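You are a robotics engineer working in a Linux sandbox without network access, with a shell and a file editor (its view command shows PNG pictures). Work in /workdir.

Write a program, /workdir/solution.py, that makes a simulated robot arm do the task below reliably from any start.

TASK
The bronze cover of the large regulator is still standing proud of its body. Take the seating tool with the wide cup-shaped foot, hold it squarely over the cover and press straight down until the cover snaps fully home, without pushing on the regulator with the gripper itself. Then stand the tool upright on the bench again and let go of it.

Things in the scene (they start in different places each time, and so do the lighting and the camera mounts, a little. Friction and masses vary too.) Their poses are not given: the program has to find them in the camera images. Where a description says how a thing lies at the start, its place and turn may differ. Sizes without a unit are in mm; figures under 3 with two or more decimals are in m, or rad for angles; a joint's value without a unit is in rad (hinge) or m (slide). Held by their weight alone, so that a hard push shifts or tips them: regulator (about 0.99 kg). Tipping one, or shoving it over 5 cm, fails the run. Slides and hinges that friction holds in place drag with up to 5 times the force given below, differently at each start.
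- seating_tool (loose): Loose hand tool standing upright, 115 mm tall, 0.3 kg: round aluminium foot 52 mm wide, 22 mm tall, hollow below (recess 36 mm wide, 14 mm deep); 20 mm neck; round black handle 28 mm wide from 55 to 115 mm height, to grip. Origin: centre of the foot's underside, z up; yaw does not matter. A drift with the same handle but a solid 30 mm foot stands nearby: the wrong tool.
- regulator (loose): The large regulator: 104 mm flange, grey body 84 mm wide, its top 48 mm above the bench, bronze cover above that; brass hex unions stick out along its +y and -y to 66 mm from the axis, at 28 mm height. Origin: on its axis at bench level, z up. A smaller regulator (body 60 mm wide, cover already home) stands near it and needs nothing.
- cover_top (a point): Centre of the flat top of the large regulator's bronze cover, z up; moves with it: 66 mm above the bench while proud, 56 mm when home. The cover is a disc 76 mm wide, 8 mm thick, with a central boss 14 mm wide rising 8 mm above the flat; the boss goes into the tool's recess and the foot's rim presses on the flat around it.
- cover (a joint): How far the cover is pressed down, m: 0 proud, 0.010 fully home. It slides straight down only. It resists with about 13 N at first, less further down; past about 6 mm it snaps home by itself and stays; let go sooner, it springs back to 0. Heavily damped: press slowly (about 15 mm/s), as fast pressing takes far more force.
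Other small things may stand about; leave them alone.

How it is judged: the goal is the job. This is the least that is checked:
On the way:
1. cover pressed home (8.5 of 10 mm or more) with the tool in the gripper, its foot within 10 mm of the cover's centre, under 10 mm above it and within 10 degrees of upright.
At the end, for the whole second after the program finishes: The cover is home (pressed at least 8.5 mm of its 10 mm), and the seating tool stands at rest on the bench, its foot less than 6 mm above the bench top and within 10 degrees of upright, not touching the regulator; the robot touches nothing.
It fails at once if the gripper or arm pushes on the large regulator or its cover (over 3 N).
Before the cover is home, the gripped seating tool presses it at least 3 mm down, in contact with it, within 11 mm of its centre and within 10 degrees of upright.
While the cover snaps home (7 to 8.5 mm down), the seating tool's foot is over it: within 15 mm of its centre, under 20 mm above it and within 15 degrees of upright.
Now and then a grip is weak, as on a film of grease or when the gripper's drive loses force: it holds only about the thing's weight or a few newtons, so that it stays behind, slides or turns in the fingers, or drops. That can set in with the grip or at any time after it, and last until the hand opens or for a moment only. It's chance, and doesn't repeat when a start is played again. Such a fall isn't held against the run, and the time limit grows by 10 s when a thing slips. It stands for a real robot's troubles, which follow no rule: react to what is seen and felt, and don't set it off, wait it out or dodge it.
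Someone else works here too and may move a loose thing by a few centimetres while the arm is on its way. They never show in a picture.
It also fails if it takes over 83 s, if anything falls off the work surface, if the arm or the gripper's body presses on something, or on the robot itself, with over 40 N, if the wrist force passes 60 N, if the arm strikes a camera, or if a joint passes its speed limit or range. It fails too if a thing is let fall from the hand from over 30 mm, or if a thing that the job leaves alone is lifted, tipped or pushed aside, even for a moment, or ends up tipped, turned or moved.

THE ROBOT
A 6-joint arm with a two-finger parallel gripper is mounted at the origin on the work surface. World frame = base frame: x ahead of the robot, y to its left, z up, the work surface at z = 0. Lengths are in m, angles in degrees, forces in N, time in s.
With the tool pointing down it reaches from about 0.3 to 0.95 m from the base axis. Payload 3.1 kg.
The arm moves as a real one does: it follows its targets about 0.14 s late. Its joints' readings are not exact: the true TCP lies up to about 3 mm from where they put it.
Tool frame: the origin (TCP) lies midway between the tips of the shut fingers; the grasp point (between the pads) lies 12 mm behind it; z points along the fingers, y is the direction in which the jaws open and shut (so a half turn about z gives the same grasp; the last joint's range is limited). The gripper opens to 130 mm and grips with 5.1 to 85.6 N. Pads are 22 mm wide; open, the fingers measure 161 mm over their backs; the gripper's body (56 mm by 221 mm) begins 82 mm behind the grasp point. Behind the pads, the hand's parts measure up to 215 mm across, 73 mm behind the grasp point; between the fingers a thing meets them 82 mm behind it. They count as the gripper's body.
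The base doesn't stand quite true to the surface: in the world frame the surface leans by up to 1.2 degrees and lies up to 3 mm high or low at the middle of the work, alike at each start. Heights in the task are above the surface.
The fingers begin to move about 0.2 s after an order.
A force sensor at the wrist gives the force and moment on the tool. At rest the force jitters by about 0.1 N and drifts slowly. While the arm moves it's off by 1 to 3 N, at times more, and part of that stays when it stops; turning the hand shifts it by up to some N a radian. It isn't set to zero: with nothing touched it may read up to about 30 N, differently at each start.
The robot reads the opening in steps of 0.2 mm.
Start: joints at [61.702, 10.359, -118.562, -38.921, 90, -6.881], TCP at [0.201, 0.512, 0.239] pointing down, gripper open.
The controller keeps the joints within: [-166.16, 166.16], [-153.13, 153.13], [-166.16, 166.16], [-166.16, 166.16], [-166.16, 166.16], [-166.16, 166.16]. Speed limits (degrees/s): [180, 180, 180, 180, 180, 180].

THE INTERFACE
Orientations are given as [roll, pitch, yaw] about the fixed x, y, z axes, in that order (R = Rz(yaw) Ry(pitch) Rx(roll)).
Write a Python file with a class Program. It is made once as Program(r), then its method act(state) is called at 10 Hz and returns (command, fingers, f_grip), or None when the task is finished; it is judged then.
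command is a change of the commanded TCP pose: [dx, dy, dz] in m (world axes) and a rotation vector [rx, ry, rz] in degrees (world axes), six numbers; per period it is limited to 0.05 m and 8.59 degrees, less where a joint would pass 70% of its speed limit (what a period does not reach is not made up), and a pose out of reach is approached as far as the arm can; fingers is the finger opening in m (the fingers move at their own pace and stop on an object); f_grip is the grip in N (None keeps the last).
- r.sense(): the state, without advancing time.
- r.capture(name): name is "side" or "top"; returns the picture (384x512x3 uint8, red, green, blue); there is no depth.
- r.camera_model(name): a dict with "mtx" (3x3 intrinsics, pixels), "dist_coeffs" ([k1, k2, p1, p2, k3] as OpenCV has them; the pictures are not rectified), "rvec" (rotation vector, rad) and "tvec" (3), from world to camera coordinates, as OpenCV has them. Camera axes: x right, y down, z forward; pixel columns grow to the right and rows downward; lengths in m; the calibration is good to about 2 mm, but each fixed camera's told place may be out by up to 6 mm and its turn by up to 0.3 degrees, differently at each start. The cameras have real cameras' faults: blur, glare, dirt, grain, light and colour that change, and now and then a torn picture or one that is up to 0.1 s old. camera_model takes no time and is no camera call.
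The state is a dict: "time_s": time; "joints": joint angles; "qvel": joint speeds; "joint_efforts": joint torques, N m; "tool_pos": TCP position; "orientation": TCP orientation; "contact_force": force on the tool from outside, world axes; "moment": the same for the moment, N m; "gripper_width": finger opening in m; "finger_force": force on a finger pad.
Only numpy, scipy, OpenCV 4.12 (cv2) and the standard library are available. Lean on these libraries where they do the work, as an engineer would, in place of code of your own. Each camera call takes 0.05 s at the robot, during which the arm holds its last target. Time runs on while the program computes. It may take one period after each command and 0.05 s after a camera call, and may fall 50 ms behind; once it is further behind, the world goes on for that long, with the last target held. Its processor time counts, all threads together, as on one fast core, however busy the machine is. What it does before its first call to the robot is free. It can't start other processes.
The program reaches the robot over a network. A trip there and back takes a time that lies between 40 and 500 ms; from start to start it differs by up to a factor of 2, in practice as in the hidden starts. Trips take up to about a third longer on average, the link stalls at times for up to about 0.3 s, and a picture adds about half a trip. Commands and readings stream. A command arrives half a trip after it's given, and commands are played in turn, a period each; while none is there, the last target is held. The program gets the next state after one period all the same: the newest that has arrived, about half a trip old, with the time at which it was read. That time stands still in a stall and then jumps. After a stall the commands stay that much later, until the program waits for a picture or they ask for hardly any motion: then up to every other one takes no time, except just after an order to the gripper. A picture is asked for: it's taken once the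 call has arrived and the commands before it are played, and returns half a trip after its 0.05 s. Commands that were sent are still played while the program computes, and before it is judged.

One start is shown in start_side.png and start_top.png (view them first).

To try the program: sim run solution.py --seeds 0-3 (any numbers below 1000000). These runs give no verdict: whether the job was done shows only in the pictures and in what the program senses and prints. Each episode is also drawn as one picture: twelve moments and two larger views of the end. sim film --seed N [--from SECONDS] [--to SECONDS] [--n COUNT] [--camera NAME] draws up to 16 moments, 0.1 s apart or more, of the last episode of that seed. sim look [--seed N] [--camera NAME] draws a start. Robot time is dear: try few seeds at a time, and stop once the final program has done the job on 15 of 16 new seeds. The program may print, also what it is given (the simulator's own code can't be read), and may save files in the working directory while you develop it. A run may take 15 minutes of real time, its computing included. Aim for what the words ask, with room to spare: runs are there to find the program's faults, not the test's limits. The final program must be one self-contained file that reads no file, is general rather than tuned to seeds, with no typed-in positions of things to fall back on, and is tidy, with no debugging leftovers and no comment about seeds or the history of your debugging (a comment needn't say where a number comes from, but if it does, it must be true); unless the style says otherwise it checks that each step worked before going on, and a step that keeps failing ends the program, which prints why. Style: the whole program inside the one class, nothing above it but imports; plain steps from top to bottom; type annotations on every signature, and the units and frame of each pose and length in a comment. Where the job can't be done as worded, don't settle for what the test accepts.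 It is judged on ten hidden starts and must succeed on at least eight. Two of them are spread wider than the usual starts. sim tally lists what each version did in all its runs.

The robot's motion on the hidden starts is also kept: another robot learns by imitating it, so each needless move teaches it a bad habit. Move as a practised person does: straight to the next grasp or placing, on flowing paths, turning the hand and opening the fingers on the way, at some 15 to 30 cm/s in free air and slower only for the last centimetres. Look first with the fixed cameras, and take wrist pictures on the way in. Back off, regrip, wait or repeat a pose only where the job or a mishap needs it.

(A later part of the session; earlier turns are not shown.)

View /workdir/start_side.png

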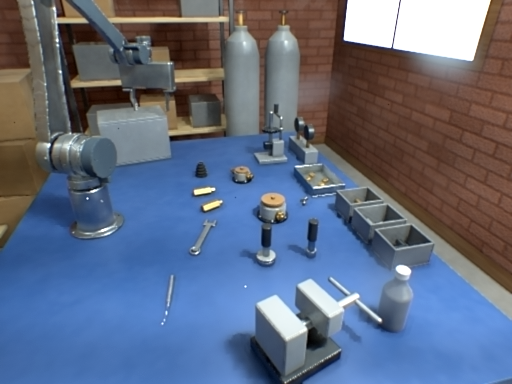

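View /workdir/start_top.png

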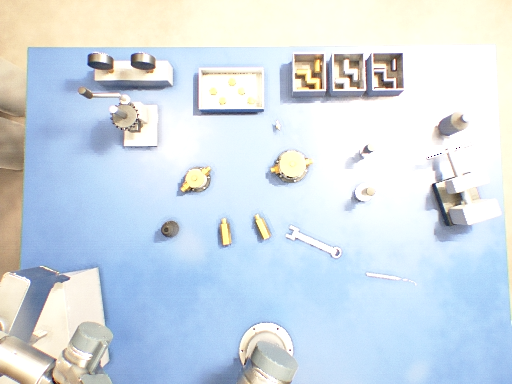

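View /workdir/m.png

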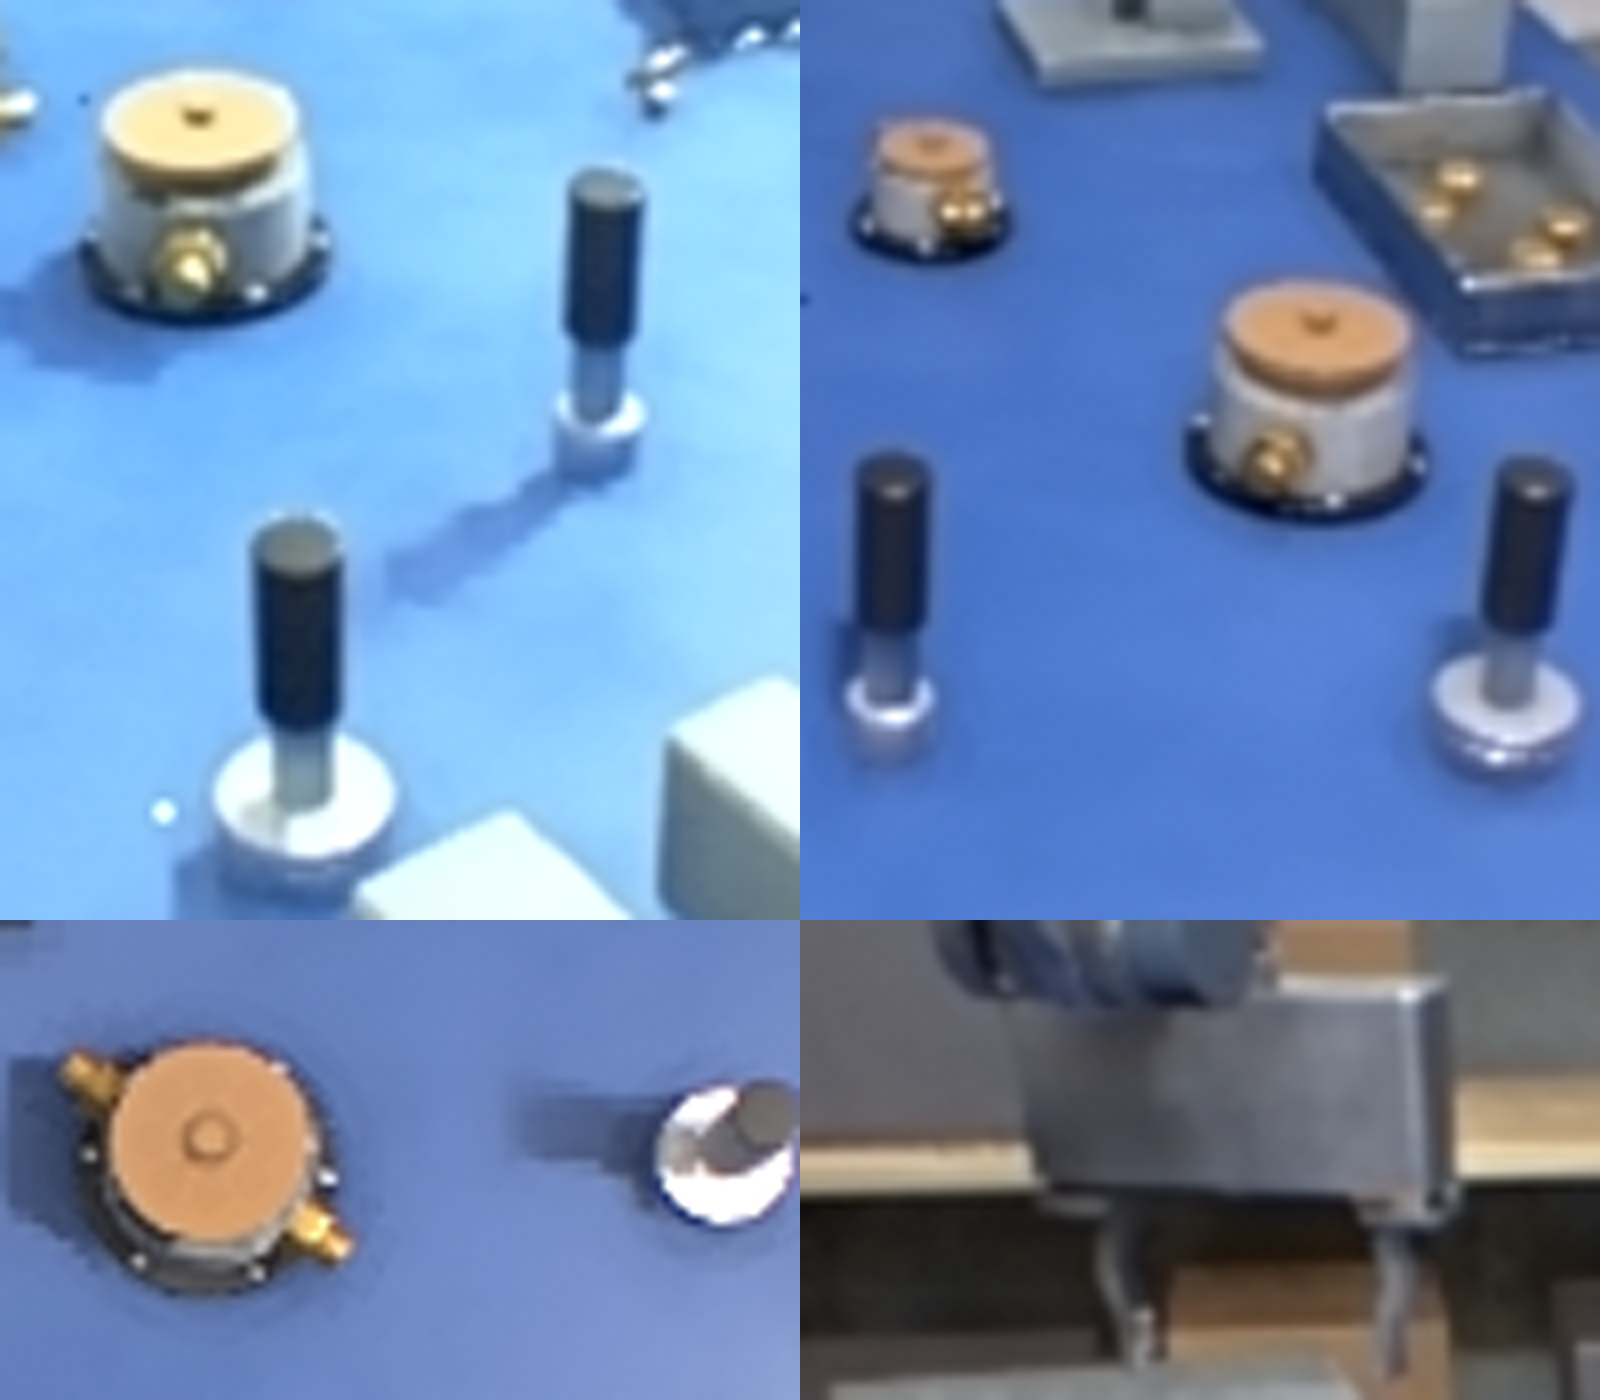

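```bash
cd /workdir; cat > vis.py <<'E'
import cv2, numpy as np
from scipy import ndimage
class V:
    TOOL=((.026,0,.022),(.010,.022,.055),(.014,.055,.115))
    DRIFT=((.015,0,.022),(.010,.022,.055),(.014,.055,.115))
    REG=((.052,0,.006),(.042,.006,.048),(.038,.058,.066),(.007,.066,.074))
    UP=np.array([0,0,1.])
    def __init__(s,cams):
        s.cams=cams
        s.eye={n:-cv2.Rodrigues(c['rvec'])[0].T@c['tvec'] for n,c in cams.items()}
    def project(s,n,p):
        c=s.cams[n]
        return cv2.projectPoints(np.asarray(p,float).reshape(-1,3),c['rvec'],c['tvec'],c['mtx'],c['dist_coeffs'])[0].reshape(-1,2)
    def edges(s,im):
        f=cv2.GaussianBlur(im.astype(np.float32),(0,0),.7)
        gx,gy=cv2.Scharr(f,-1,1,0,scale=1/32),cv2.Scharr(f,-1,0,1,scale=1/32)
        xx,yy,xy=[np.einsum('ijk,ijk->ij',a,b) for a,b in((gx,gx),(gy,gy),(gx,gy))]
        e=xx+yy
        norm=np.sqrt((e+1e-6)*(cv2.GaussianBlur(e,(0,0),2.5)+3*np.median(e)+20))
        return np.dstack([(xx-yy)/norm,2*xy/norm])
    def outline(s,n,shape,p,axis=UP):
        v=s.eye[n]-p; h=v@axis; u=v-h*axis; d=np.linalg.norm(u); u=u/d
        B=np.array([u,np.cross(axis,u),axis]); eye=np.array([d,0,h])
        P=[];T=[]
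        for r,z0,z1 in shape:
            a=np.linspace(0,2*np.pi,int(2*np.pi*r/.004),endpoint=False)
            ring=np.c_[np.cos(a),np.sin(a),0*a]
            for z in(z0,z1):
                P.append(r*ring+[0,0,z]);T.append(np.cross(s.UP,ring))
            k=int((z1-z0)*d/np.hypot(d,h)/.003)
            for sg in(-1,1):
                z=np.linspace(z0,z1,k+2)[1:-1]
                P.append(np.c_[0*z,0*z+sg*r,z]);T.append(np.tile(s.UP,(k,1)))
        P=np.vstack(P);T=np.vstack(T)
        ray=eye-P;ray/=np.linalg.norm(ray,axis=1)[:,None]
        Q=P[:,None]+ray[:,None]*np.arange(.002,.12,.003)[:,None]
        rad=np.hypot(Q[...,0],Q[...,1]);vis=np.ones(len(P),bool)
        for r,z0,z1 in shape: vis&=~((rad<r-1e-4)&(Q[...,2]>z0)&(Q[...,2]<z1)).any(1)
        P=P[vis]@B+p;T=T[vis]@B
        px=s.project(n,P);t=s.project(n,P+1e-3*T)-px
        a=2*np.arctan2(t[:,1],t[:,0])
        return px,-np.c_[np.cos(a),np.sin(a)]
    def score(s,n,E,shape,p,places,axis=UP):
        px,w=s.outline(n,shape,p,axis)
        sh=(s.project(n,places)-s.project(n,p)).astype(np.float32);px=px.astype(np.float32)
        v=cv2.remap(E,sh[:,:1]+px[:,0],sh[:,1:]+px[:,1],cv2.INTER_LINEAR)
        return v.reshape(len(sh),-1)@w.astype(np.float32).ravel()/len(px)
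    def fit(s,n,E,shape,p,reach):
        for step in(.002,.0005):
            g=np.arange(-reach,reach+1e-6,step)
            pl=p+np.stack(np.meshgrid(g,g,[0]),-1).reshape(-1,3)
            sc=s.score(n,E,shape,p,pl);p=pl[sc.argmax()];reach=.003
        return p,sc.max()
    def scan(s,n,E,shape):
        G=np.stack(np.meshgrid(.25+.004*np.arange(150),-.62+.004*np.arange(270),[0],indexing='ij'),-1)[:,:,0]
        M=np.zeros(G.shape[:2])
        for i in range(0,150,30):
            for j in range(0,270,30):
                pl=G[i:i+30,j:j+30].reshape(-1,3)
                M[i:i+30,j:j+30]=s.score(n,E,shape,pl.mean(0),pl).reshape(30,30)
        return G,M
E
cat > t1.py <<'E'
from vis import *
import pickle,glob,time
np.set_printoptions(precision=1,suppress=True,linewidth=200)
cv2.setNumThreads(1)
tiles=[]
for k,f in enumerate(sorted(glob.glob('data/*'))):
    d=pickle.load(open(f,'rb'));v=V(d['cam']);t=time.time()
    E={n:v.edges(d['im'][n][0]) for n in v.cams};E2={n:v.edges(d['im'][n][1]) for n in v.cams}
    out='%2d '%k;row=[]
    for sh in(v.REG,v.TOOL,v.DRIFT):
        G,T=v.scan('top',E['top'],sh);_,S=v.scan('side',E['side'],sh)
        M=T+ndimage.maximum_filter(S,(9,15))
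        i=np.unravel_index(M.argmax(),M.shape);p=G[i]
        sec=M[np.linalg.norm(G-p,axis=2)>.05].max()
        a,sa=v.fit('top',E['top'],sh,p,.006);b,sb=v.fit('side',E['side'],sh,p,.03)
        a2,_=v.fit('top',E2['top'],sh,p,.006);b2,_=v.fit('side',E2['side'],sh,p,.06)
        out+='| %4.0f %4.0f d %5.1f %5.1f s %.2f %.2f M %.2f/%.2f rep %.1f %.1f'%(*a[:2]*1e3,*(b-a)[:2]*1e3,sa,sb,M.max(),sec,np.linalg.norm(a2-a)*1e3,np.linalg.norm(b2-b)*1e3)
        for n,q in(('top',a),('side',b)):
            c=v.project(n,q+[0,0,.045])[0].astype(int)-24
            im=cv2.resize(d['im'][n][0][c[1]:c[1]+48,c[0]:c[0]+48],None,fx=3,fy=3,interpolation=cv2.INTER_CUBIC)
            for x in (v.outline(n,sh,q)[0]-c+.5)*3: im[min(143,int(x[1])),min(143,int(x[0]))]=(255,0,0)
            row.append(im)
    tiles.append(np.hstack(row))
    print(out,'%.2f'%(time.time()-t))
cv2.imwrite('m.png',np.vstack([np.hstack(tiles[i:i+2]) for i in range(0,28,2)])[...,::-1])
E
OPENBLAS_NUM_THREADS=1 python3 t1.py
```

View /workdir/m.png

```text
 0 |  584 -145 d   0.5  -2.5 s 0.88 0.67 M 1.38/0.87 rep 0.0 0.0|  456 -352 d   3.0   6.5 s 1.07 1.03 M 1.94/0.94 rep 0.0 0.0|  457 -347 d   3.0   4.0 s 0.72 0.69 M 1.39/1.26 rep 0.0 0.0 0.77
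 1 |  636  144 d   1.0  -2.5 s 0.72 0.63 M 1.28/0.70 rep 0.5 0.0|  578 -289 d   4.0   4.0 s 1.01 0.88 M 1.80/0.89 rep 0.7 0.0|  464 -291 d   4.5   6.5 s 0.87 0.81 M 1.43/1.19 rep 0.0 0.0 0.70
 2 |  551  172 d  -8.0 -15.0 s 0.74 0.66 M 1.38/0.71 rep 0.0 0.0|  455 -158 d  -3.0  -5.5 s 1.23 0.91 M 1.89/1.12 rep 0.0 0.0|  539 -234 d  -5.0  -8.5 s 1.01 0.71 M 1.69/1.22 rep 0.0 0.0 0.62
 3 |  631   17 d  -0.5 -23.5 s 0.96 0.68 M 1.61/0.86 rep 0.5 0.0|  643 -231 d  -1.0 -17.5 s 1.03 0.85 M 1.88/1.25 rep 0.0 0.0|  402 -273 d   2.5 -11.5 s 0.94 0.87 M 1.57/1.35 rep 0.5 0.0 0.71
 4 |  468  248 d   2.0   3.0 s 0.77 0.72 M 1.42/0.64 rep 0.5 0.7|  578 -296 d   0.5   9.0 s 1.04 0.86 M 1.76/1.11 rep 0.7 0.5|  394 -355 d   0.5  11.0 s 0.67 0.76 M 1.41/1.13 rep 0.5 0.7 0.76
 5 |  468  -97 d  -4.5   2.0 s 0.79 0.78 M 1.47/0.99 rep 0.0 0.0|  408 -428 d  -2.0   7.5 s 1.06 0.95 M 1.88/1.07 rep 0.0 0.7|  566 -272 d  -3.5   4.0 s 0.91 0.83 M 1.47/1.31 rep 0.0 0.0 0.72
 6 |  442  -30 d  -2.5   1.5 s 0.92 0.57 M 1.40/0.84 rep 0.0 0.0|  418 -196 d   0.0   6.5 s 1.25 0.73 M 1.94/1.22 rep 0.0 0.0|  644 -249 d   0.5   2.0 s 0.94 0.90 M 1.79/1.20 rep 0.0 0.0 0.71
 7 |  577   97 d  -0.5 -10.5 s 0.92 0.76 M 1.51/0.85 rep 0.0 1.6|  592 -298 d  -1.0  -9.5 s 1.09 0.84 M 1.67/1.03 rep 0.0 0.5|  443 -214 d   0.0  -5.5 s 0.86 0.77 M 1.44/1.29 rep 0.0 0.5 0.73
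 8 |  508  -96 d -11.5  -7.5 s 0.74 0.51 M 1.19/0.69 rep 0.7 0.0|  503 -320 d -11.0  -2.0 s 0.78 0.98 M 1.68/0.83 rep 0.5 0.0|  417 -262 d -10.5  -1.5 s 0.68 0.65 M 1.30/1.10 rep 0.5 0.0 0.67
 9 |  444  325 d  -1.5 -12.5 s 0.80 0.79 M 1.53/0.69 rep 0.5 0.5|  428 -266 d   0.5  -1.5 s 1.08 0.94 M 1.61/1.07 rep 0.0 0.0|  578 -235 d  -2.5  -7.5 s 0.87 0.58 M 1.46/1.18 rep 0.0 0.0 0.66
10 |  622  107 d   5.5   0.0 s 0.78 0.77 M 1.40/0.68 rep 0.0 0.0|  490 -283 d   8.0   5.5 s 1.09 0.85 M 1.65/0.98 rep 0.0 0.0|  402 -274 d   7.5   9.5 s 0.57 0.78 M 1.29/1.12 rep 0.5 0.0 0.67
11 |  647  231 d   1.5   1.5 s 0.81 0.69 M 1.44/0.81 rep 0.0 0.0|  510 -308 d   3.5   6.0 s 1.11 0.93 M 1.94/1.04 rep 0.0 0.0|  477 -208 d   3.5   7.5 s 0.96 0.67 M 1.48/1.27 rep 0.0 0.0 0.68
12 |  511 -141 d  -5.5 -13.0 s 0.80 0.75 M 1.39/0.76 rep 0.0 0.0|  406 -194 d  -2.5  -7.0 s 1.17 0.87 M 1.98/0.95 rep 0.0 0.7|  618 -276 d  -6.0  -8.5 s 0.84 0.85 M 1.34/1.28 rep 0.0 1.6 0.74
13 |  642   11 d  -9.5 -17.5 s 0.76 0.77 M 1.44/0.73 rep 0.0 0.0|  522 -348 d  -7.0  -4.5 s 1.00 0.95 M 1.87/1.15 rep 0.0 0.0|  598 -250 d  -7.5  -8.5 s 0.84 0.81 M 1.52/1.24 rep 0.5 0.0 0.72
14 |  467  -63 d  -4.5  -5.5 s 0.78 0.85 M 1.51/0.68 rep 0.0 0.0|  518 -454 d  -2.5   2.0 s 0.72 0.57 M 1.30/1.00 rep 0.0 0.0|  548 -258 d  -4.5  -3.5 s 0.55 0.75 M 1.29/0.99 rep 2.0 0.0 0.69
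15 |  554  195 d  -3.0  -9.0 s 0.79 0.69 M 1.46/0.70 rep 0.5 0.0|  552 -413 d  -2.5   0.0 s 0.82 0.74 M 1.36/0.95 rep 0.0 0.0|  494 -268 d  -1.5  -2.0 s 0.89 0.78 M 1.32/1.09 rep 0.0 0.0 0.71
16 |  539   -9 d  -2.0   0.0 s 0.66 0.73 M 1.26/0.79 rep 0.0 0.0|  638 -150 d  -1.0   2.5 s 0.87 0.74 M 1.34/0.99 rep 0.0 0.0|  444 -289 d  -1.0   6.5 s 0.71 0.81 M 1.33/1.07 rep 0.0 0.0 0.73
17 |  471  -66 d   5.0  -2.0 s 0.83 0.89 M 1.58/0.73 rep 0.0 0.0|  562 -236 d   5.0  -1.0 s 1.13 0.95 M 2.03/0.93 rep 0.5 0.0|  562 -234 d   5.0  -2.0 s 0.68 0.81 M 1.50/1.43 rep 0.5 0.0 0.70
18 |  592  185 d   4.0 -14.0 s 0.82 0.67 M 1.39/0.73 rep 0.0 1.6|  417 -362 d   7.0  -1.0 s 0.98 1.02 M 1.92/1.04 rep 0.0 0.0|  573 -212 d   5.0  -6.0 s 1.00 0.74 M 1.66/1.41 rep 0.0 0.7 0.70
19 |  638  -64 d  -3.0  -8.5 s 0.86 0.85 M 1.73/0.74 rep 0.0 0.0|  644 -266 d  -4.5  -6.0 s 1.01 1.01 M 1.72/1.15 rep 0.0 0.0|  427 -223 d  -3.0  -2.5 s 0.82 0.82 M 1.59/1.17 rep 0.0 0.0 0.69
20 |  640  136 d -14.5 -25.5 s 0.66 0.65 M 1.29/0.71 rep 0.0 0.0|  426 -386 d  -9.5  -7.5 s 1.03 0.94 M 1.65/1.02 rep 0.0 0.0|  593 -250 d -13.5 -14.5 s 0.71 0.72 M 1.26/1.22 rep 0.5 0.0 0.67
21 |  620 -169 d  -5.0  -7.0 s 0.76 0.63 M 1.32/0.83 rep 0.0 0.0|  488 -209 d  -3.0  -1.5 s 1.21 0.88 M 1.60/0.95 rep 0.0 0.0|  492 -215 d  -5.5   6.0 s 0.75 0.75 M 1.32/1.30 rep 0.7 0.0 0.70
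22 |  576    7 d   3.0   1.0 s 0.74 0.68 M 1.28/0.77 rep 0.5 0.0|  560 -416 d   5.5   5.0 s 1.01 0.64 M 1.51/0.97 rep 0.0 0.0|  478 -264 d   3.5   4.5 s 0.89 0.71 M 1.25/1.21 rep 0.0 0.0 0.68
23 |  651  172 d -12.0 -10.5 s 0.81 0.70 M 1.50/0.77 rep 0.0 0.0|  525 -392 d  -4.0   1.5 s 1.07 0.92 M 1.63/1.16 rep 0.0 0.0|  430 -328 d  -4.0   0.0 s 0.86 0.81 M 1.66/1.20 rep 0.0 0.0 0.71
24 |  488   21 d  -1.0 -19.5 s 0.84 0.59 M 1.22/0.78 rep 0.0 0.0|  505 -330 d   0.5 -10.5 s 1.06 0.95 M 1.85/0.98 rep 0.0 0.0|  595 -230 d  -0.5 -13.5 s 0.86 0.64 M 1.40/1.35 rep 0.0 0.7 0.72
25 |  633   16 d   8.0   0.5 s 0.79 0.79 M 1.50/0.76 rep 0.0 0.0|  364 -247 d   6.5  10.5 s 1.14 0.94 M 1.94/1.12 rep 0.0 0.0|  627 -339 d   6.0   3.5 s 0.78 0.79 M 1.48/1.28 rep 0.0 0.0 0.76
26 |  468   48 d   3.0  -8.0 s 0.75 0.80 M 1.53/0.84 rep 0.0 0.0|  614 -324 d   4.0  -4.0 s 1.01 0.98 M 1.79/1.11 rep 0.0 0.0|  406 -300 d   5.0  -2.5 s 0.92 0.83 M 1.65/1.32 rep 0.0 0.0 0.73
27 |  570  -35 d -12.0 -10.0 s 0.70 0.75 M 1.36/0.73 rep 0.5 0.0|  397 -399 d  -8.0   4.0 s 1.04 1.02 M 1.69/0.99 rep 0.0 0.0|  645 -287 d -11.5  -3.5 s 0.73 0.75 M 1.36/1.28 rep 0.0 0.7 0.70
```

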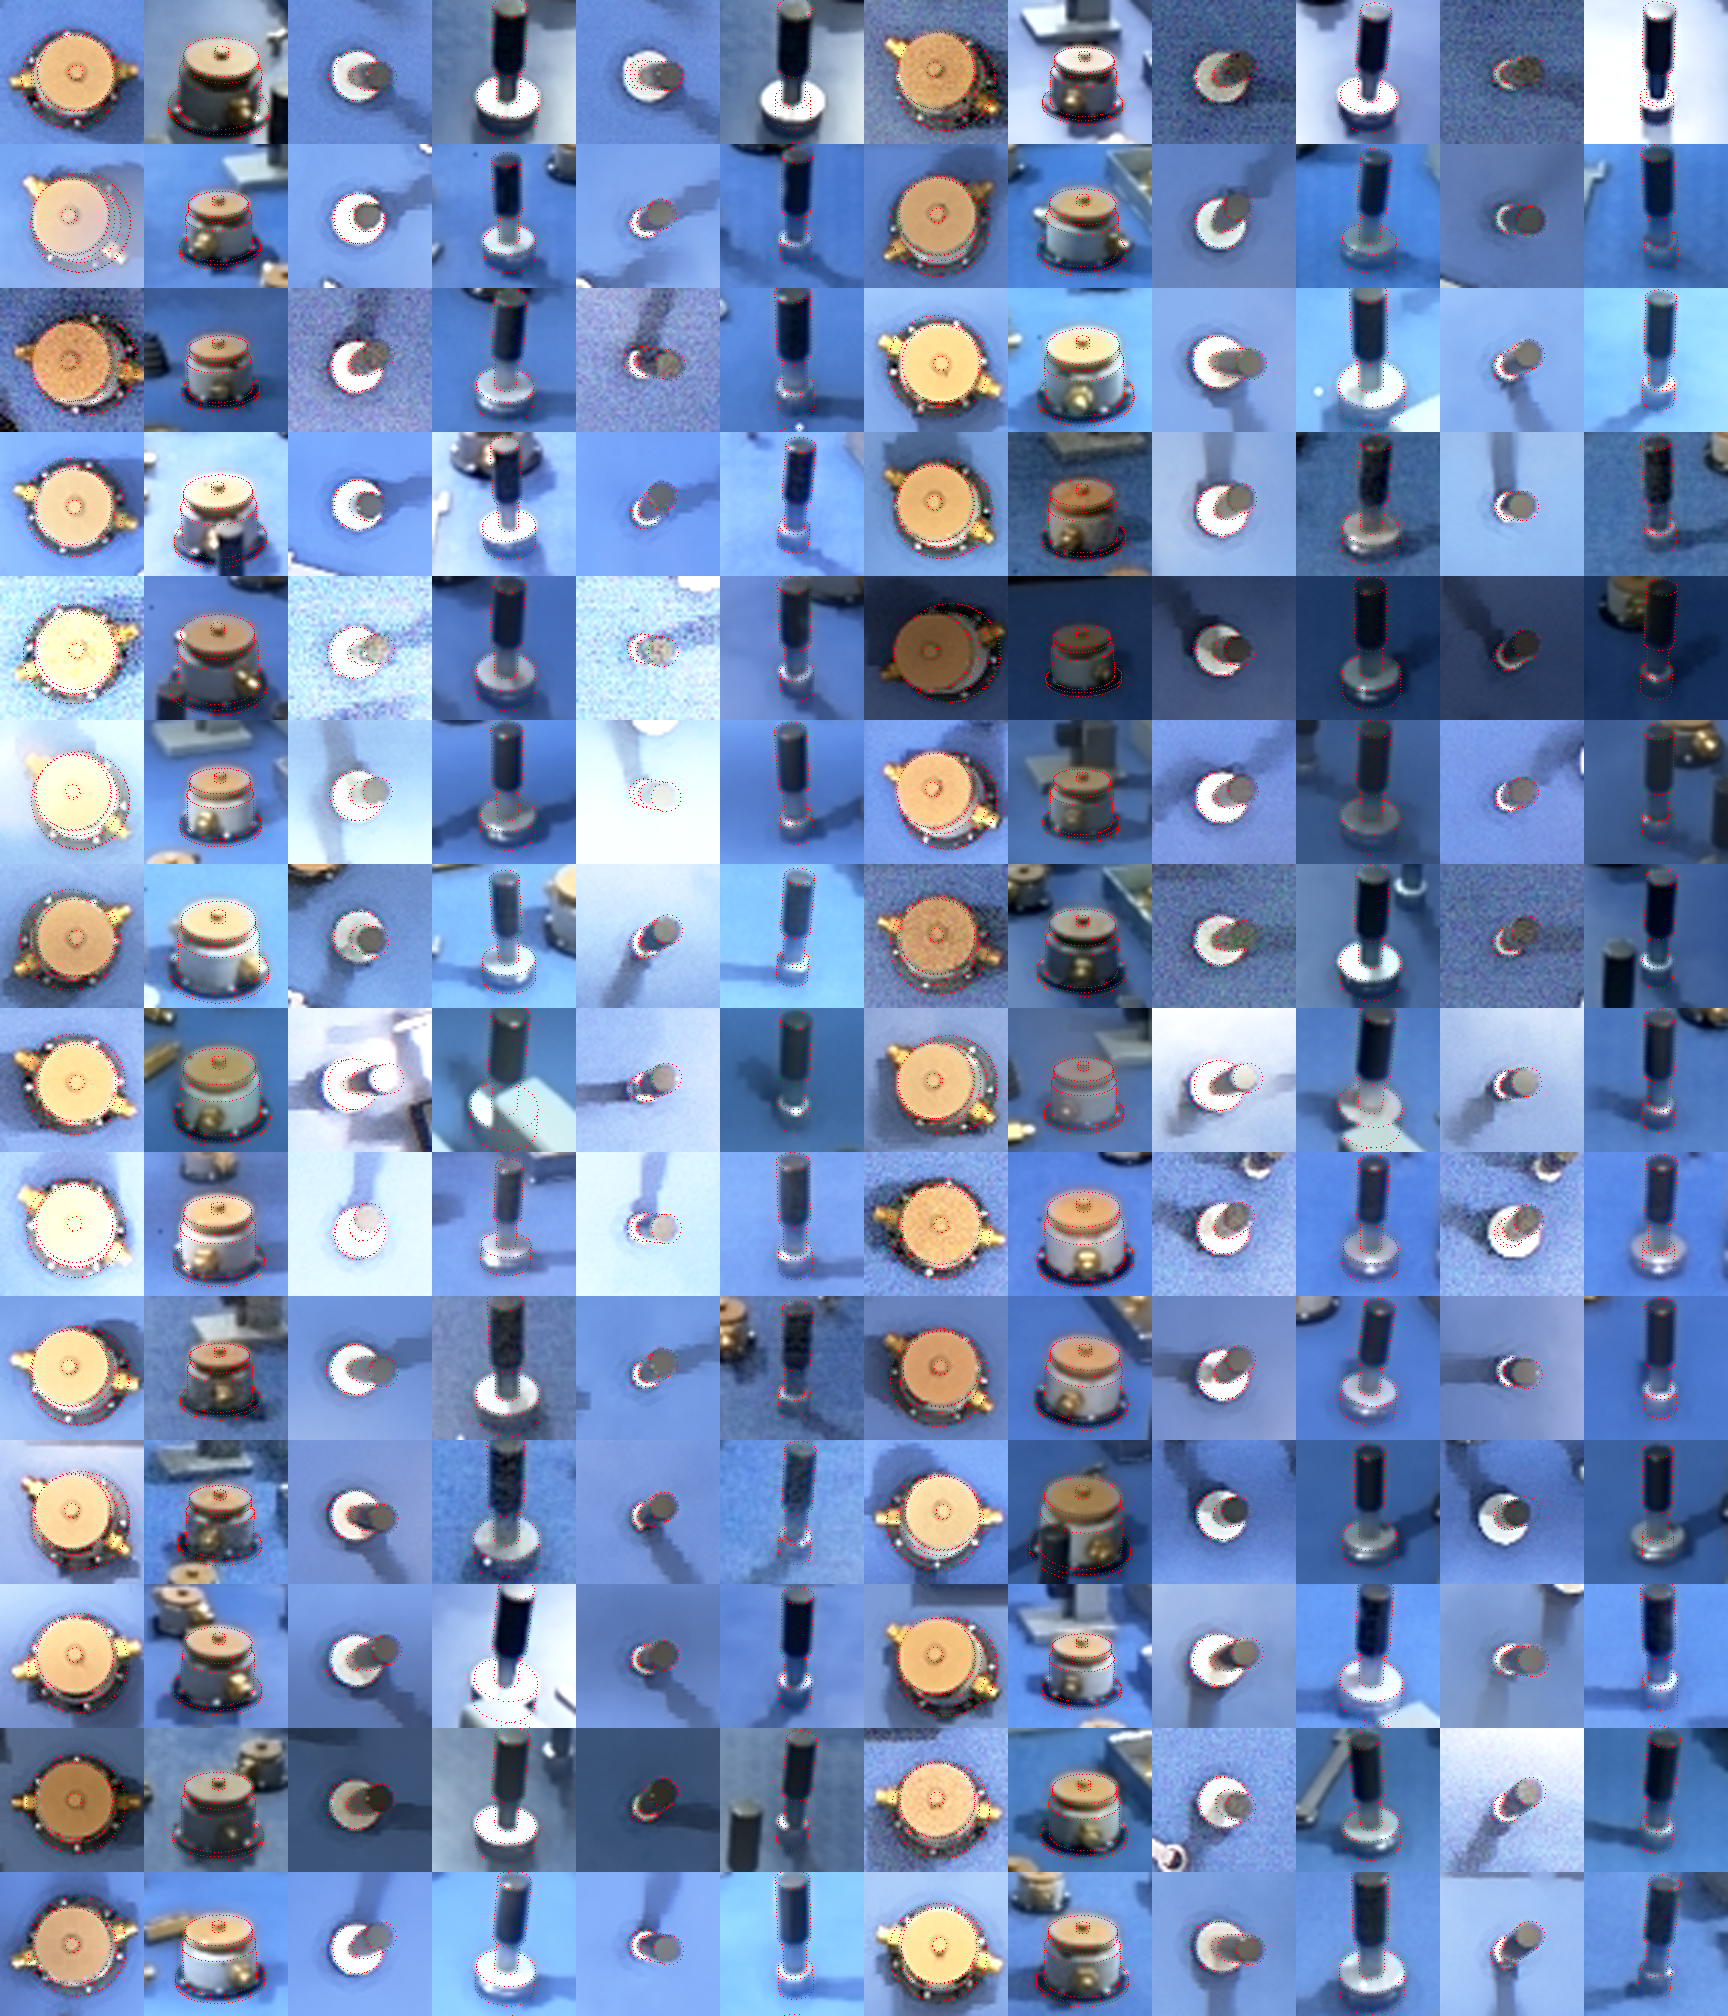

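```bash
cd /workdir; cat > t2.py <<'E'
from vis import *
import pickle,glob,time
np.set_printoptions(precision=2,suppress=True,linewidth=200)
D=[pickle.load(open(f,'rb')) for f in sorted(glob.glob('data/*'))]
for d in D:
    d['v']=v=V(d['cam']);d['E']={n:v.edges(d['im'][n][0]) for n in v.cams}
for n in('top','side'):
  for r in np.arange(.056,.1,.002):
    o=[]
    for h in(.006,.010,.014,.1):
        R=[d['v'].fit(n,d['E'][n],((r,0,h),),np.zeros(3),.016) for d in D[:10]]
        o.append(np.mean([x[1] for x in R]))
    print(n,round(r,3),np.array(o))
T=[]
for d in D[:8]:
  v=d['v']
  for n in('top','side'):
    c=v.project(n,[0,0,.03])[0].astype(int)-40
    im=cv2.resize(np.pad(d['im'][n][0],((0,50),(0,0),(0,0)))[c[1]:c[1]+80,c[0]:c[0]+80],None,fx=5,fy=5,interpolation=cv2.INTER_CUBIC)
    T.append(im)
cv2.imwrite('m.png',np.vstack([np.hstack(T[i:i+4]) for i in range(0,16,4)])[...,::-1])
E
OPENBLAS_NUM_THREADS=1 python3 t2.py
```

View /workdir/m.png

```text
top 0.056 [0.72 0.71 0.69 0.54]
top 0.058 [0.77 0.74 0.71 0.56]
top 0.06 [0.8  0.77 0.74 0.59]
top 0.062 [0.81 0.79 0.75 0.6 ]
top 0.064 [0.79 0.76 0.73 0.61]
top 0.066 [0.76 0.73 0.7  0.59]
top 0.068 [0.73 0.71 0.7  0.57]
top 0.07 [0.73 0.72 0.71 0.56]
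top 0.072 [0.73 0.71 0.68 0.58]
top 0.074 [0.74 0.71 0.68 0.59]
top 0.076 [0.81 0.78 0.75 0.59]
top 0.078 [0.91 0.89 0.85 0.6 ]
top 0.08 [1.01 0.98 0.93 0.62]
top 0.082 [1.02 0.98 0.92 0.63]
top 0.084 [0.94 0.89 0.83 0.62]
top 0.086 [0.84 0.8  0.75 0.6 ]
top 0.088 [0.76 0.72 0.68 0.57]
top 0.09 [0.69 0.66 0.63 0.54]
top 0.092 [0.64 0.61 0.58 0.49]
top 0.094 [0.6  0.58 0.56 0.45]
top 0.096 [0.58 0.58 0.56 0.4 ]
top 0.098 [0.55 0.54 0.51 0.37]
side 0.056 [0.61 0.53 0.55 0.66]
side 0.058 [0.62 0.55 0.58 0.55]
side 0.06 [0.62 0.57 0.59 0.45]
side 0.062 [0.61 0.54 0.58 0.43]
side 0.064 [0.59 0.53 0.58 0.42]
side 0.066 [0.57 0.55 0.58 0.41]
side 0.068 [0.6  0.58 0.61 0.42]
side 0.07 [0.64 0.62 0.62 0.41]
side 0.072 [0.65 0.6  0.57 0.37]
side 0.074 [0.65 0.58 0.55 0.36]
side 0.076 [0.66 0.59 0.57 0.36]
side 0.078 [0.69 0.61 0.6  0.36]
side 0.08 [0.76 0.66 0.63 0.36]
side 0.082 [0.8  0.66 0.62 0.36]
side 0.084 [0.75 0.61 0.56 0.36]
side 0.086 [0.66 0.55 0.5  0.34]
side 0.088 [0.6  0.49 0.45 0.3 ]
side 0.09 [0.55 0.45 0.41 0.28]
side 0.092 [0.51 0.42 0.38 0.26]
side 0.094 [0.47 0.39 0.35 0.24]
side 0.096 [0.43 0.37 0.33 0.21]
side 0.098 [0.39 0.34 0.3  0.18]
```

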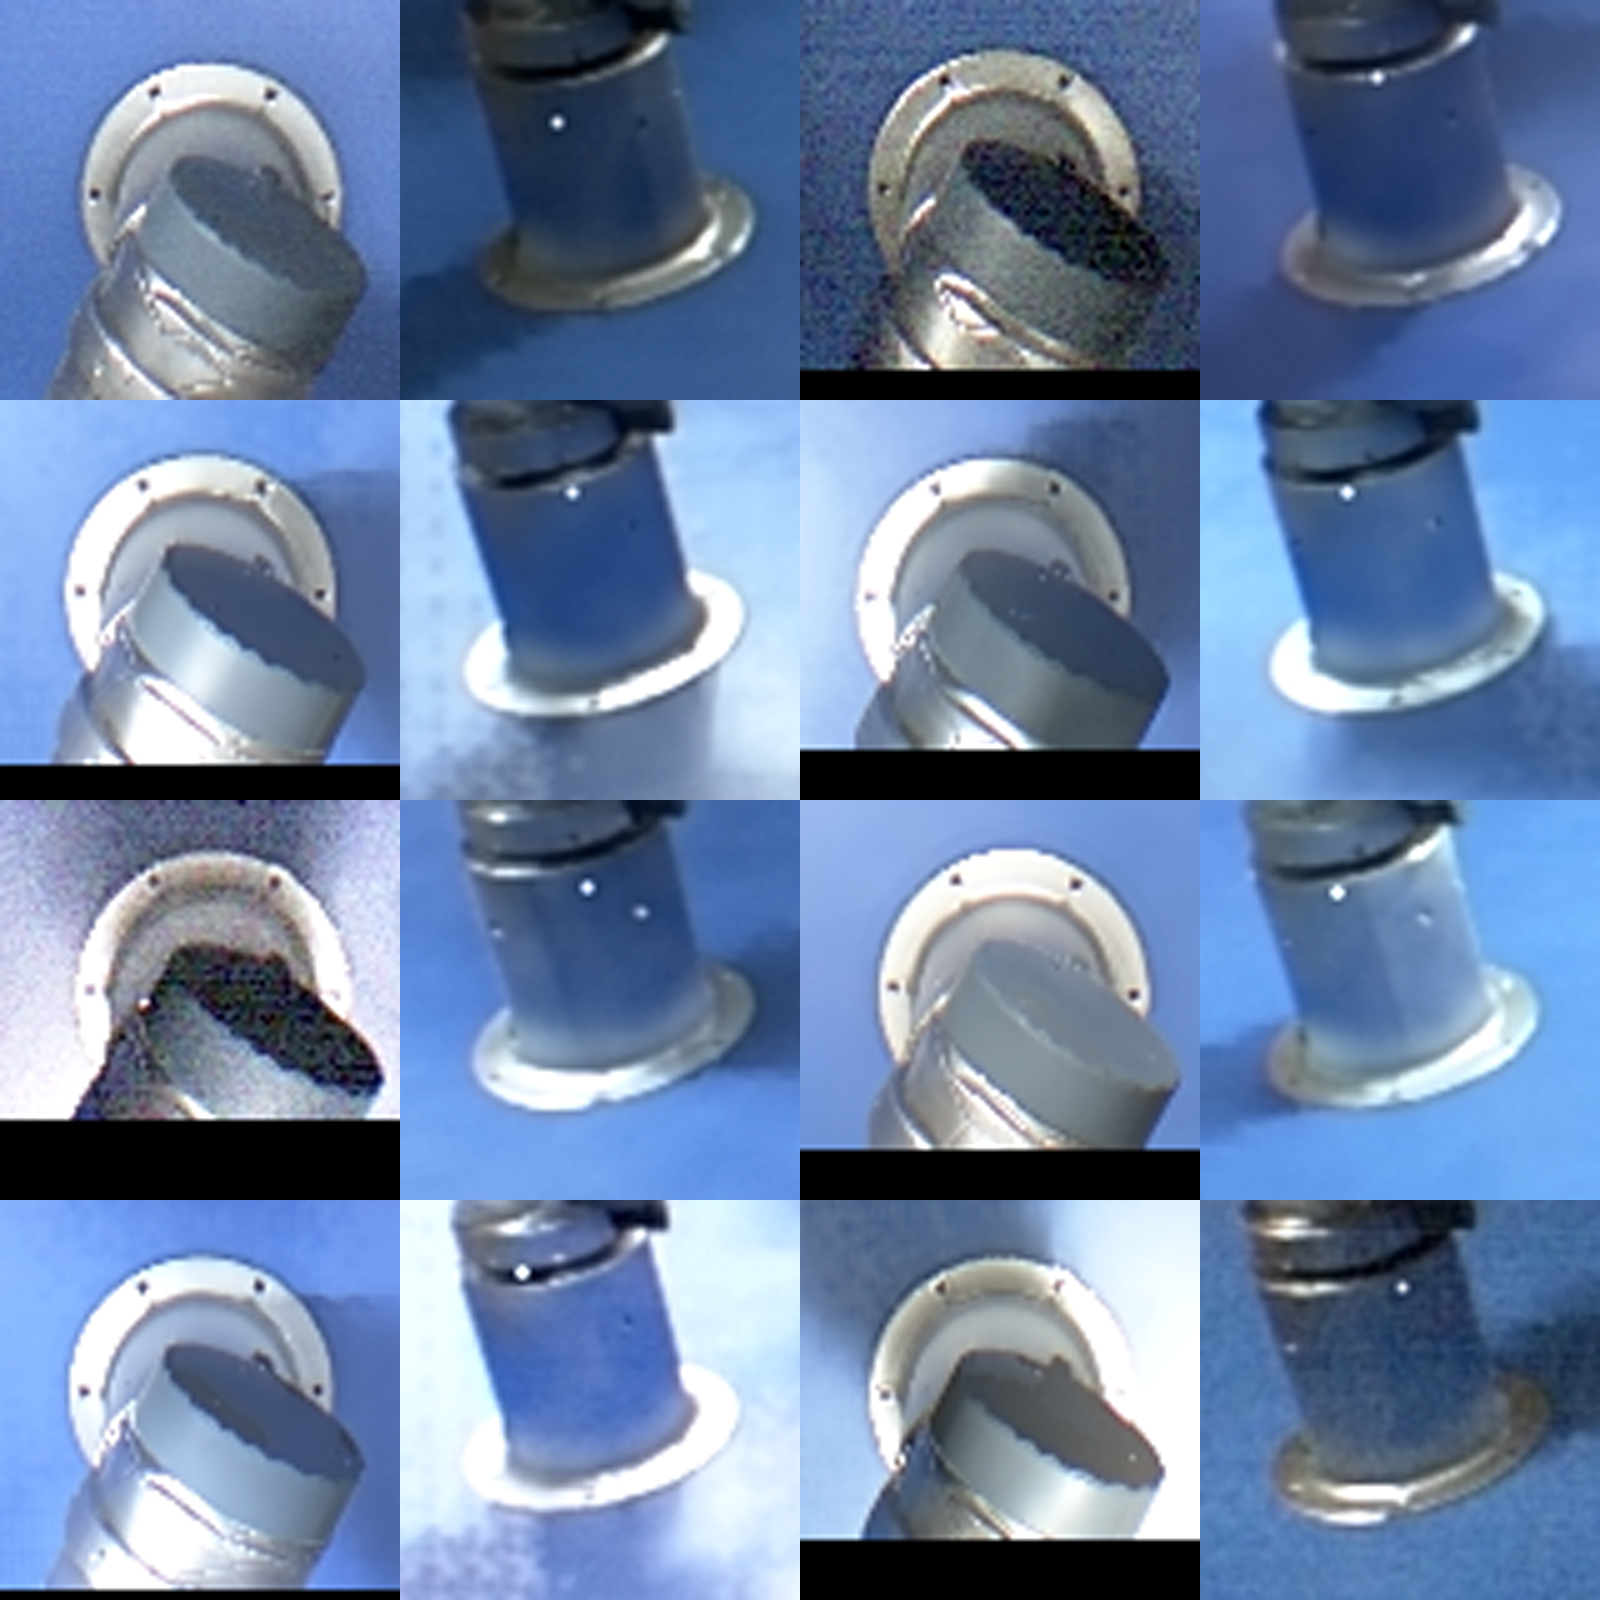

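```bash
cd /workdir; cat > t3.py <<'E'
from vis import *
import pickle,glob,time
from scipy.optimize import least_squares
from scipy.spatial.transform import Rotation as Ro
np.set_printoptions(precision=1,suppress=True,linewidth=200)
BASE=((.0815,0,.003),(.055,.003,.12))
A=[];ALL=[]
for k,f in enumerate(sorted(glob.glob('data/*'))):
    d=pickle.load(open(f,'rb'));v=V(d['cam'])
    E={n:v.edges(d['im'][n][0]) for n in v.cams}
    b={n:v.fit(n,E[n],BASE,np.zeros(3),.03 if n=='side' else .016) for n in E}
    obs={n:[b[n][0]] for n in E}
    for sh in(v.REG,v.TOOL,v.DRIFT):
        G,T=v.scan('top',E['top'],sh);_,S=v.scan('side',E['side'],sh)
        M=T+ndimage.maximum_filter(S,(9,15))
        for q in obs['top']: M[np.linalg.norm(G-q,axis=2)<.04]=0
        p=G[np.unravel_index(M.argmax(),M.shape)]
        obs['top'].append(v.fit('top',E['top'],sh,p,.006)[0]);obs['side'].append(v.fit('side',E['side'],sh,p,.03)[0])
    px={n:v.project(n,obs[n]) for n in E}
    def res(x):
        xy=np.array(obs['top'])[1:,:2]+x[15:].reshape(3,2)*.05
        P=np.vstack([[0,0,0],np.c_[xy,x[12]*.002+(xy-[.5,0])@x[13:15]*.012]])
        o=[x]
        for i,n in enumerate(E):
            Q=Ro.from_rotvec(x[6*i:6*i+3]*.0025).apply(P-v.eye[n])+v.eye[n]+x[6*i+3:6*i+6]*.003
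            o.append((v.project(n,Q)-px[n]).ravel()/.3)
        res.P=P
        return np.concatenate(o)
    r=least_squares(res,np.zeros(21));res(r.x)
    dd=(np.array(obs['side'])-obs['top'])[:,:2]*1e3
    A.append(np.r_[b['top'][0][:2]*1e3,b['side'][0][:2]*1e3,dd[2],dd[2]-dd[0],res.P[1:,2]*1e3,np.degrees(r.x[13:15]*.012),(res.P[2]-obs['top'][2])[:2]*1e3])
    print(k,'%.2f %.2f'%(b['top'][1],b['side'][1]),A[-1],'%.1f'%r.cost)
print(np.mean(A,0));print(np.std(A,0))
E
OPENBLAS_NUM_THREADS=1 python3 t3.py
```

```text
0 0.92 0.75 [-4.  -3.5  3.5  6.   3.   6.5 -4.5 -3.  -2.8 -0.1 -2.4 -0.9 -0.2  1.4  3.9] 7.0
1 0.81 0.76 [ 0.   3.   4.  13.5  4.   4.  -0.  -6.5 -4.7 -0.6  0.6 -0.6 -0.4 -1.  -2.3] 6.1
2 0.88 1.01 [-4.   2.5 -3.5  6.5 -3.  -5.5 -3.5 -9.5 -5.1 -3.4 -4.2 -0.6 -0.1  2.  -2.5] 9.5
3 0.86 1.04 [ -5.5   6.   -3.    6.5  -1.  -17.5  -3.5 -18.   -6.4  -6.2  -2.8  -0.8  -0.1   5.5  -7.9] 10.1
4 0.74 0.85 [ -4.5  -2.5  -2.5  16.5   0.5   9.   -1.5 -10.   -4.9  -0.4  -0.    0.   -0.5   1.1   1.7] 7.0
5 1.00 0.78 [-2.  -3.5 -6.5 13.  -2.   7.5  2.5 -9.  -2.9 -0.9 -2.3 -0.2 -0.3  1.5  3.1] 6.8
6 0.88 0.94 [-2.   2.5 -6.5 13.   0.   6.5  4.5 -4.  -1.4  0.1 -0.7 -0.3 -0.5  2.1 -2.3] 5.0
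7 0.80 0.60 [ -5.    3.5  -4.   11.   -1.   -9.5  -2.  -17.   -4.6  -5.4  -3.6  -0.6   0.1   4.2  -5.7] 6.9
8 0.71 1.07 [  2.    5.5  -7.5  11.  -11.   -2.   -1.5  -7.5  -2.5  -1.4  -1.3  -0.2  -0.3  -4.   -5.4] 8.5
9 0.84 0.57 [-5.5 -3.  -4.   5.   0.5 -1.5 -1.  -9.5 -5.5 -2.7 -4.4 -0.6 -0.3  4.4  1.7] 8.2
10 0.41 0.66 [-12.5   3.   -7.   20.    8.    5.5   2.5 -11.5  -5.2  -1.    0.3  -0.9  -0.3  10.1  -3.2] 10.3
11 0.84 0.93 [ -7.    3.   -5.5  22.    3.5   6.    2.  -13.   -5.9  -1.8  -1.9  -0.7  -0.3   4.9  -3.1] 9.1
12 0.91 0.63 [-2.   3.  -4.5  2.  -2.5 -7.  -0.  -6.  -2.8 -2.5 -3.2 -0.2  0.   1.8 -3.3] 5.8
13 0.83 0.96 [  3.    6.5  -6.   14.   -7.   -4.5   2.  -12.   -7.   -1.1  -3.7  -1.3  -0.5  -3.3  -7.5] 11.1
14 0.95 0.76 [-2.   5.  -8.  11.5 -2.5  2.   3.5 -4.5 -2.6  2.1 -0.3 -0.1 -0.7  1.3 -3.9] 7.9
15 0.97 0.63 [ -3.5  -1.   -2.   10.   -2.5   0.   -4.  -11.   -5.2  -3.   -3.3  -0.2  -0.2   1.    0.1] 7.6
16 0.57 0.83 [ -0.5   2.   -4.   18.5  -1.    2.5   2.5 -14.   -3.4  -2.8  -0.5  -0.3  -0.5  -0.2  -2.9] 6.9
17 0.84 0.65 [ -8.   -4.5  -1.5   5.    5.   -1.   -1.5 -10.5  -3.   -3.5  -3.4   0.2   0.2   7.1   2.7] 4.4
18 0.89 1.06 [-10.5   5.   -5.   13.    7.   -1.    1.5  -9.   -6.4  -0.2  -3.1  -0.7  -0.4   9.   -5.2] 9.6
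19 0.91 0.80 [  3.    2.5  -3.   11.   -4.5  -6.    1.5 -14.5  -4.1  -4.2  -2.2  -0.5   0.   -2.   -4.3] 5.2
20 0.96 0.61 [ 3.5  6.  -3.5  6.  -9.5 -7.5 -2.5 -7.5 -7.  -1.6 -4.9 -1.  -0.2 -4.7 -6.6] 10.1
21 0.91 0.61 [-5.  -4.5  0.   0.  -3.  -1.5 -8.  -6.  -4.6 -3.5 -5.3 -0.7  0.7  1.5  3.9] 6.5
22 0.92 0.68 [ -6.    0.5  -6.   17.5   5.5   5.    5.5 -12.   -3.8  -0.5  -1.3  -0.2  -0.4   5.8  -1.4] 7.4
23 0.95 0.67 [ 0.5 -0.5 -8.   8.  -4.   1.5  4.5 -7.  -6.1 -1.2 -1.1 -0.4 -0.4  0.8  0.5] 8.1
24 0.85 0.70 [ -6.    6.   -3.    1.    0.5 -10.5  -2.5  -5.5  -3.7  -1.4  -2.2  -0.1  -0.4   4.8  -6.5] 6.2
25 0.92 0.62 [ -5.5  -2.   -1.5  19.    6.5  10.5   2.5 -10.5  -4.9  -0.1  -3.   -0.7  -0.3   4.4   0.8] 8.0
26 0.75 0.85 [-9.5  4.  -5.   6.5  4.  -4.  -0.5 -6.5 -2.8 -1.  -0.8 -0.1 -0.3  7.9 -4.2] 5.2
27 0.98 0.67 [  3.   -4.5  -4.    9.5  -8.    4.   -1.  -10.   -5.6  -1.5  -5.   -0.7  -0.3  -4.2   3.3] 11.3
[-3.4  1.4 -3.8 10.6 -0.5 -0.3 -0.1 -9.5 -4.5 -1.8 -2.4 -0.5 -0.2  2.3 -2. ]
[4.1 3.6 2.9 5.7 4.9 6.5 3.1 3.7 1.5 1.7 1.6 0.3 0.3 3.8 3.5]
```

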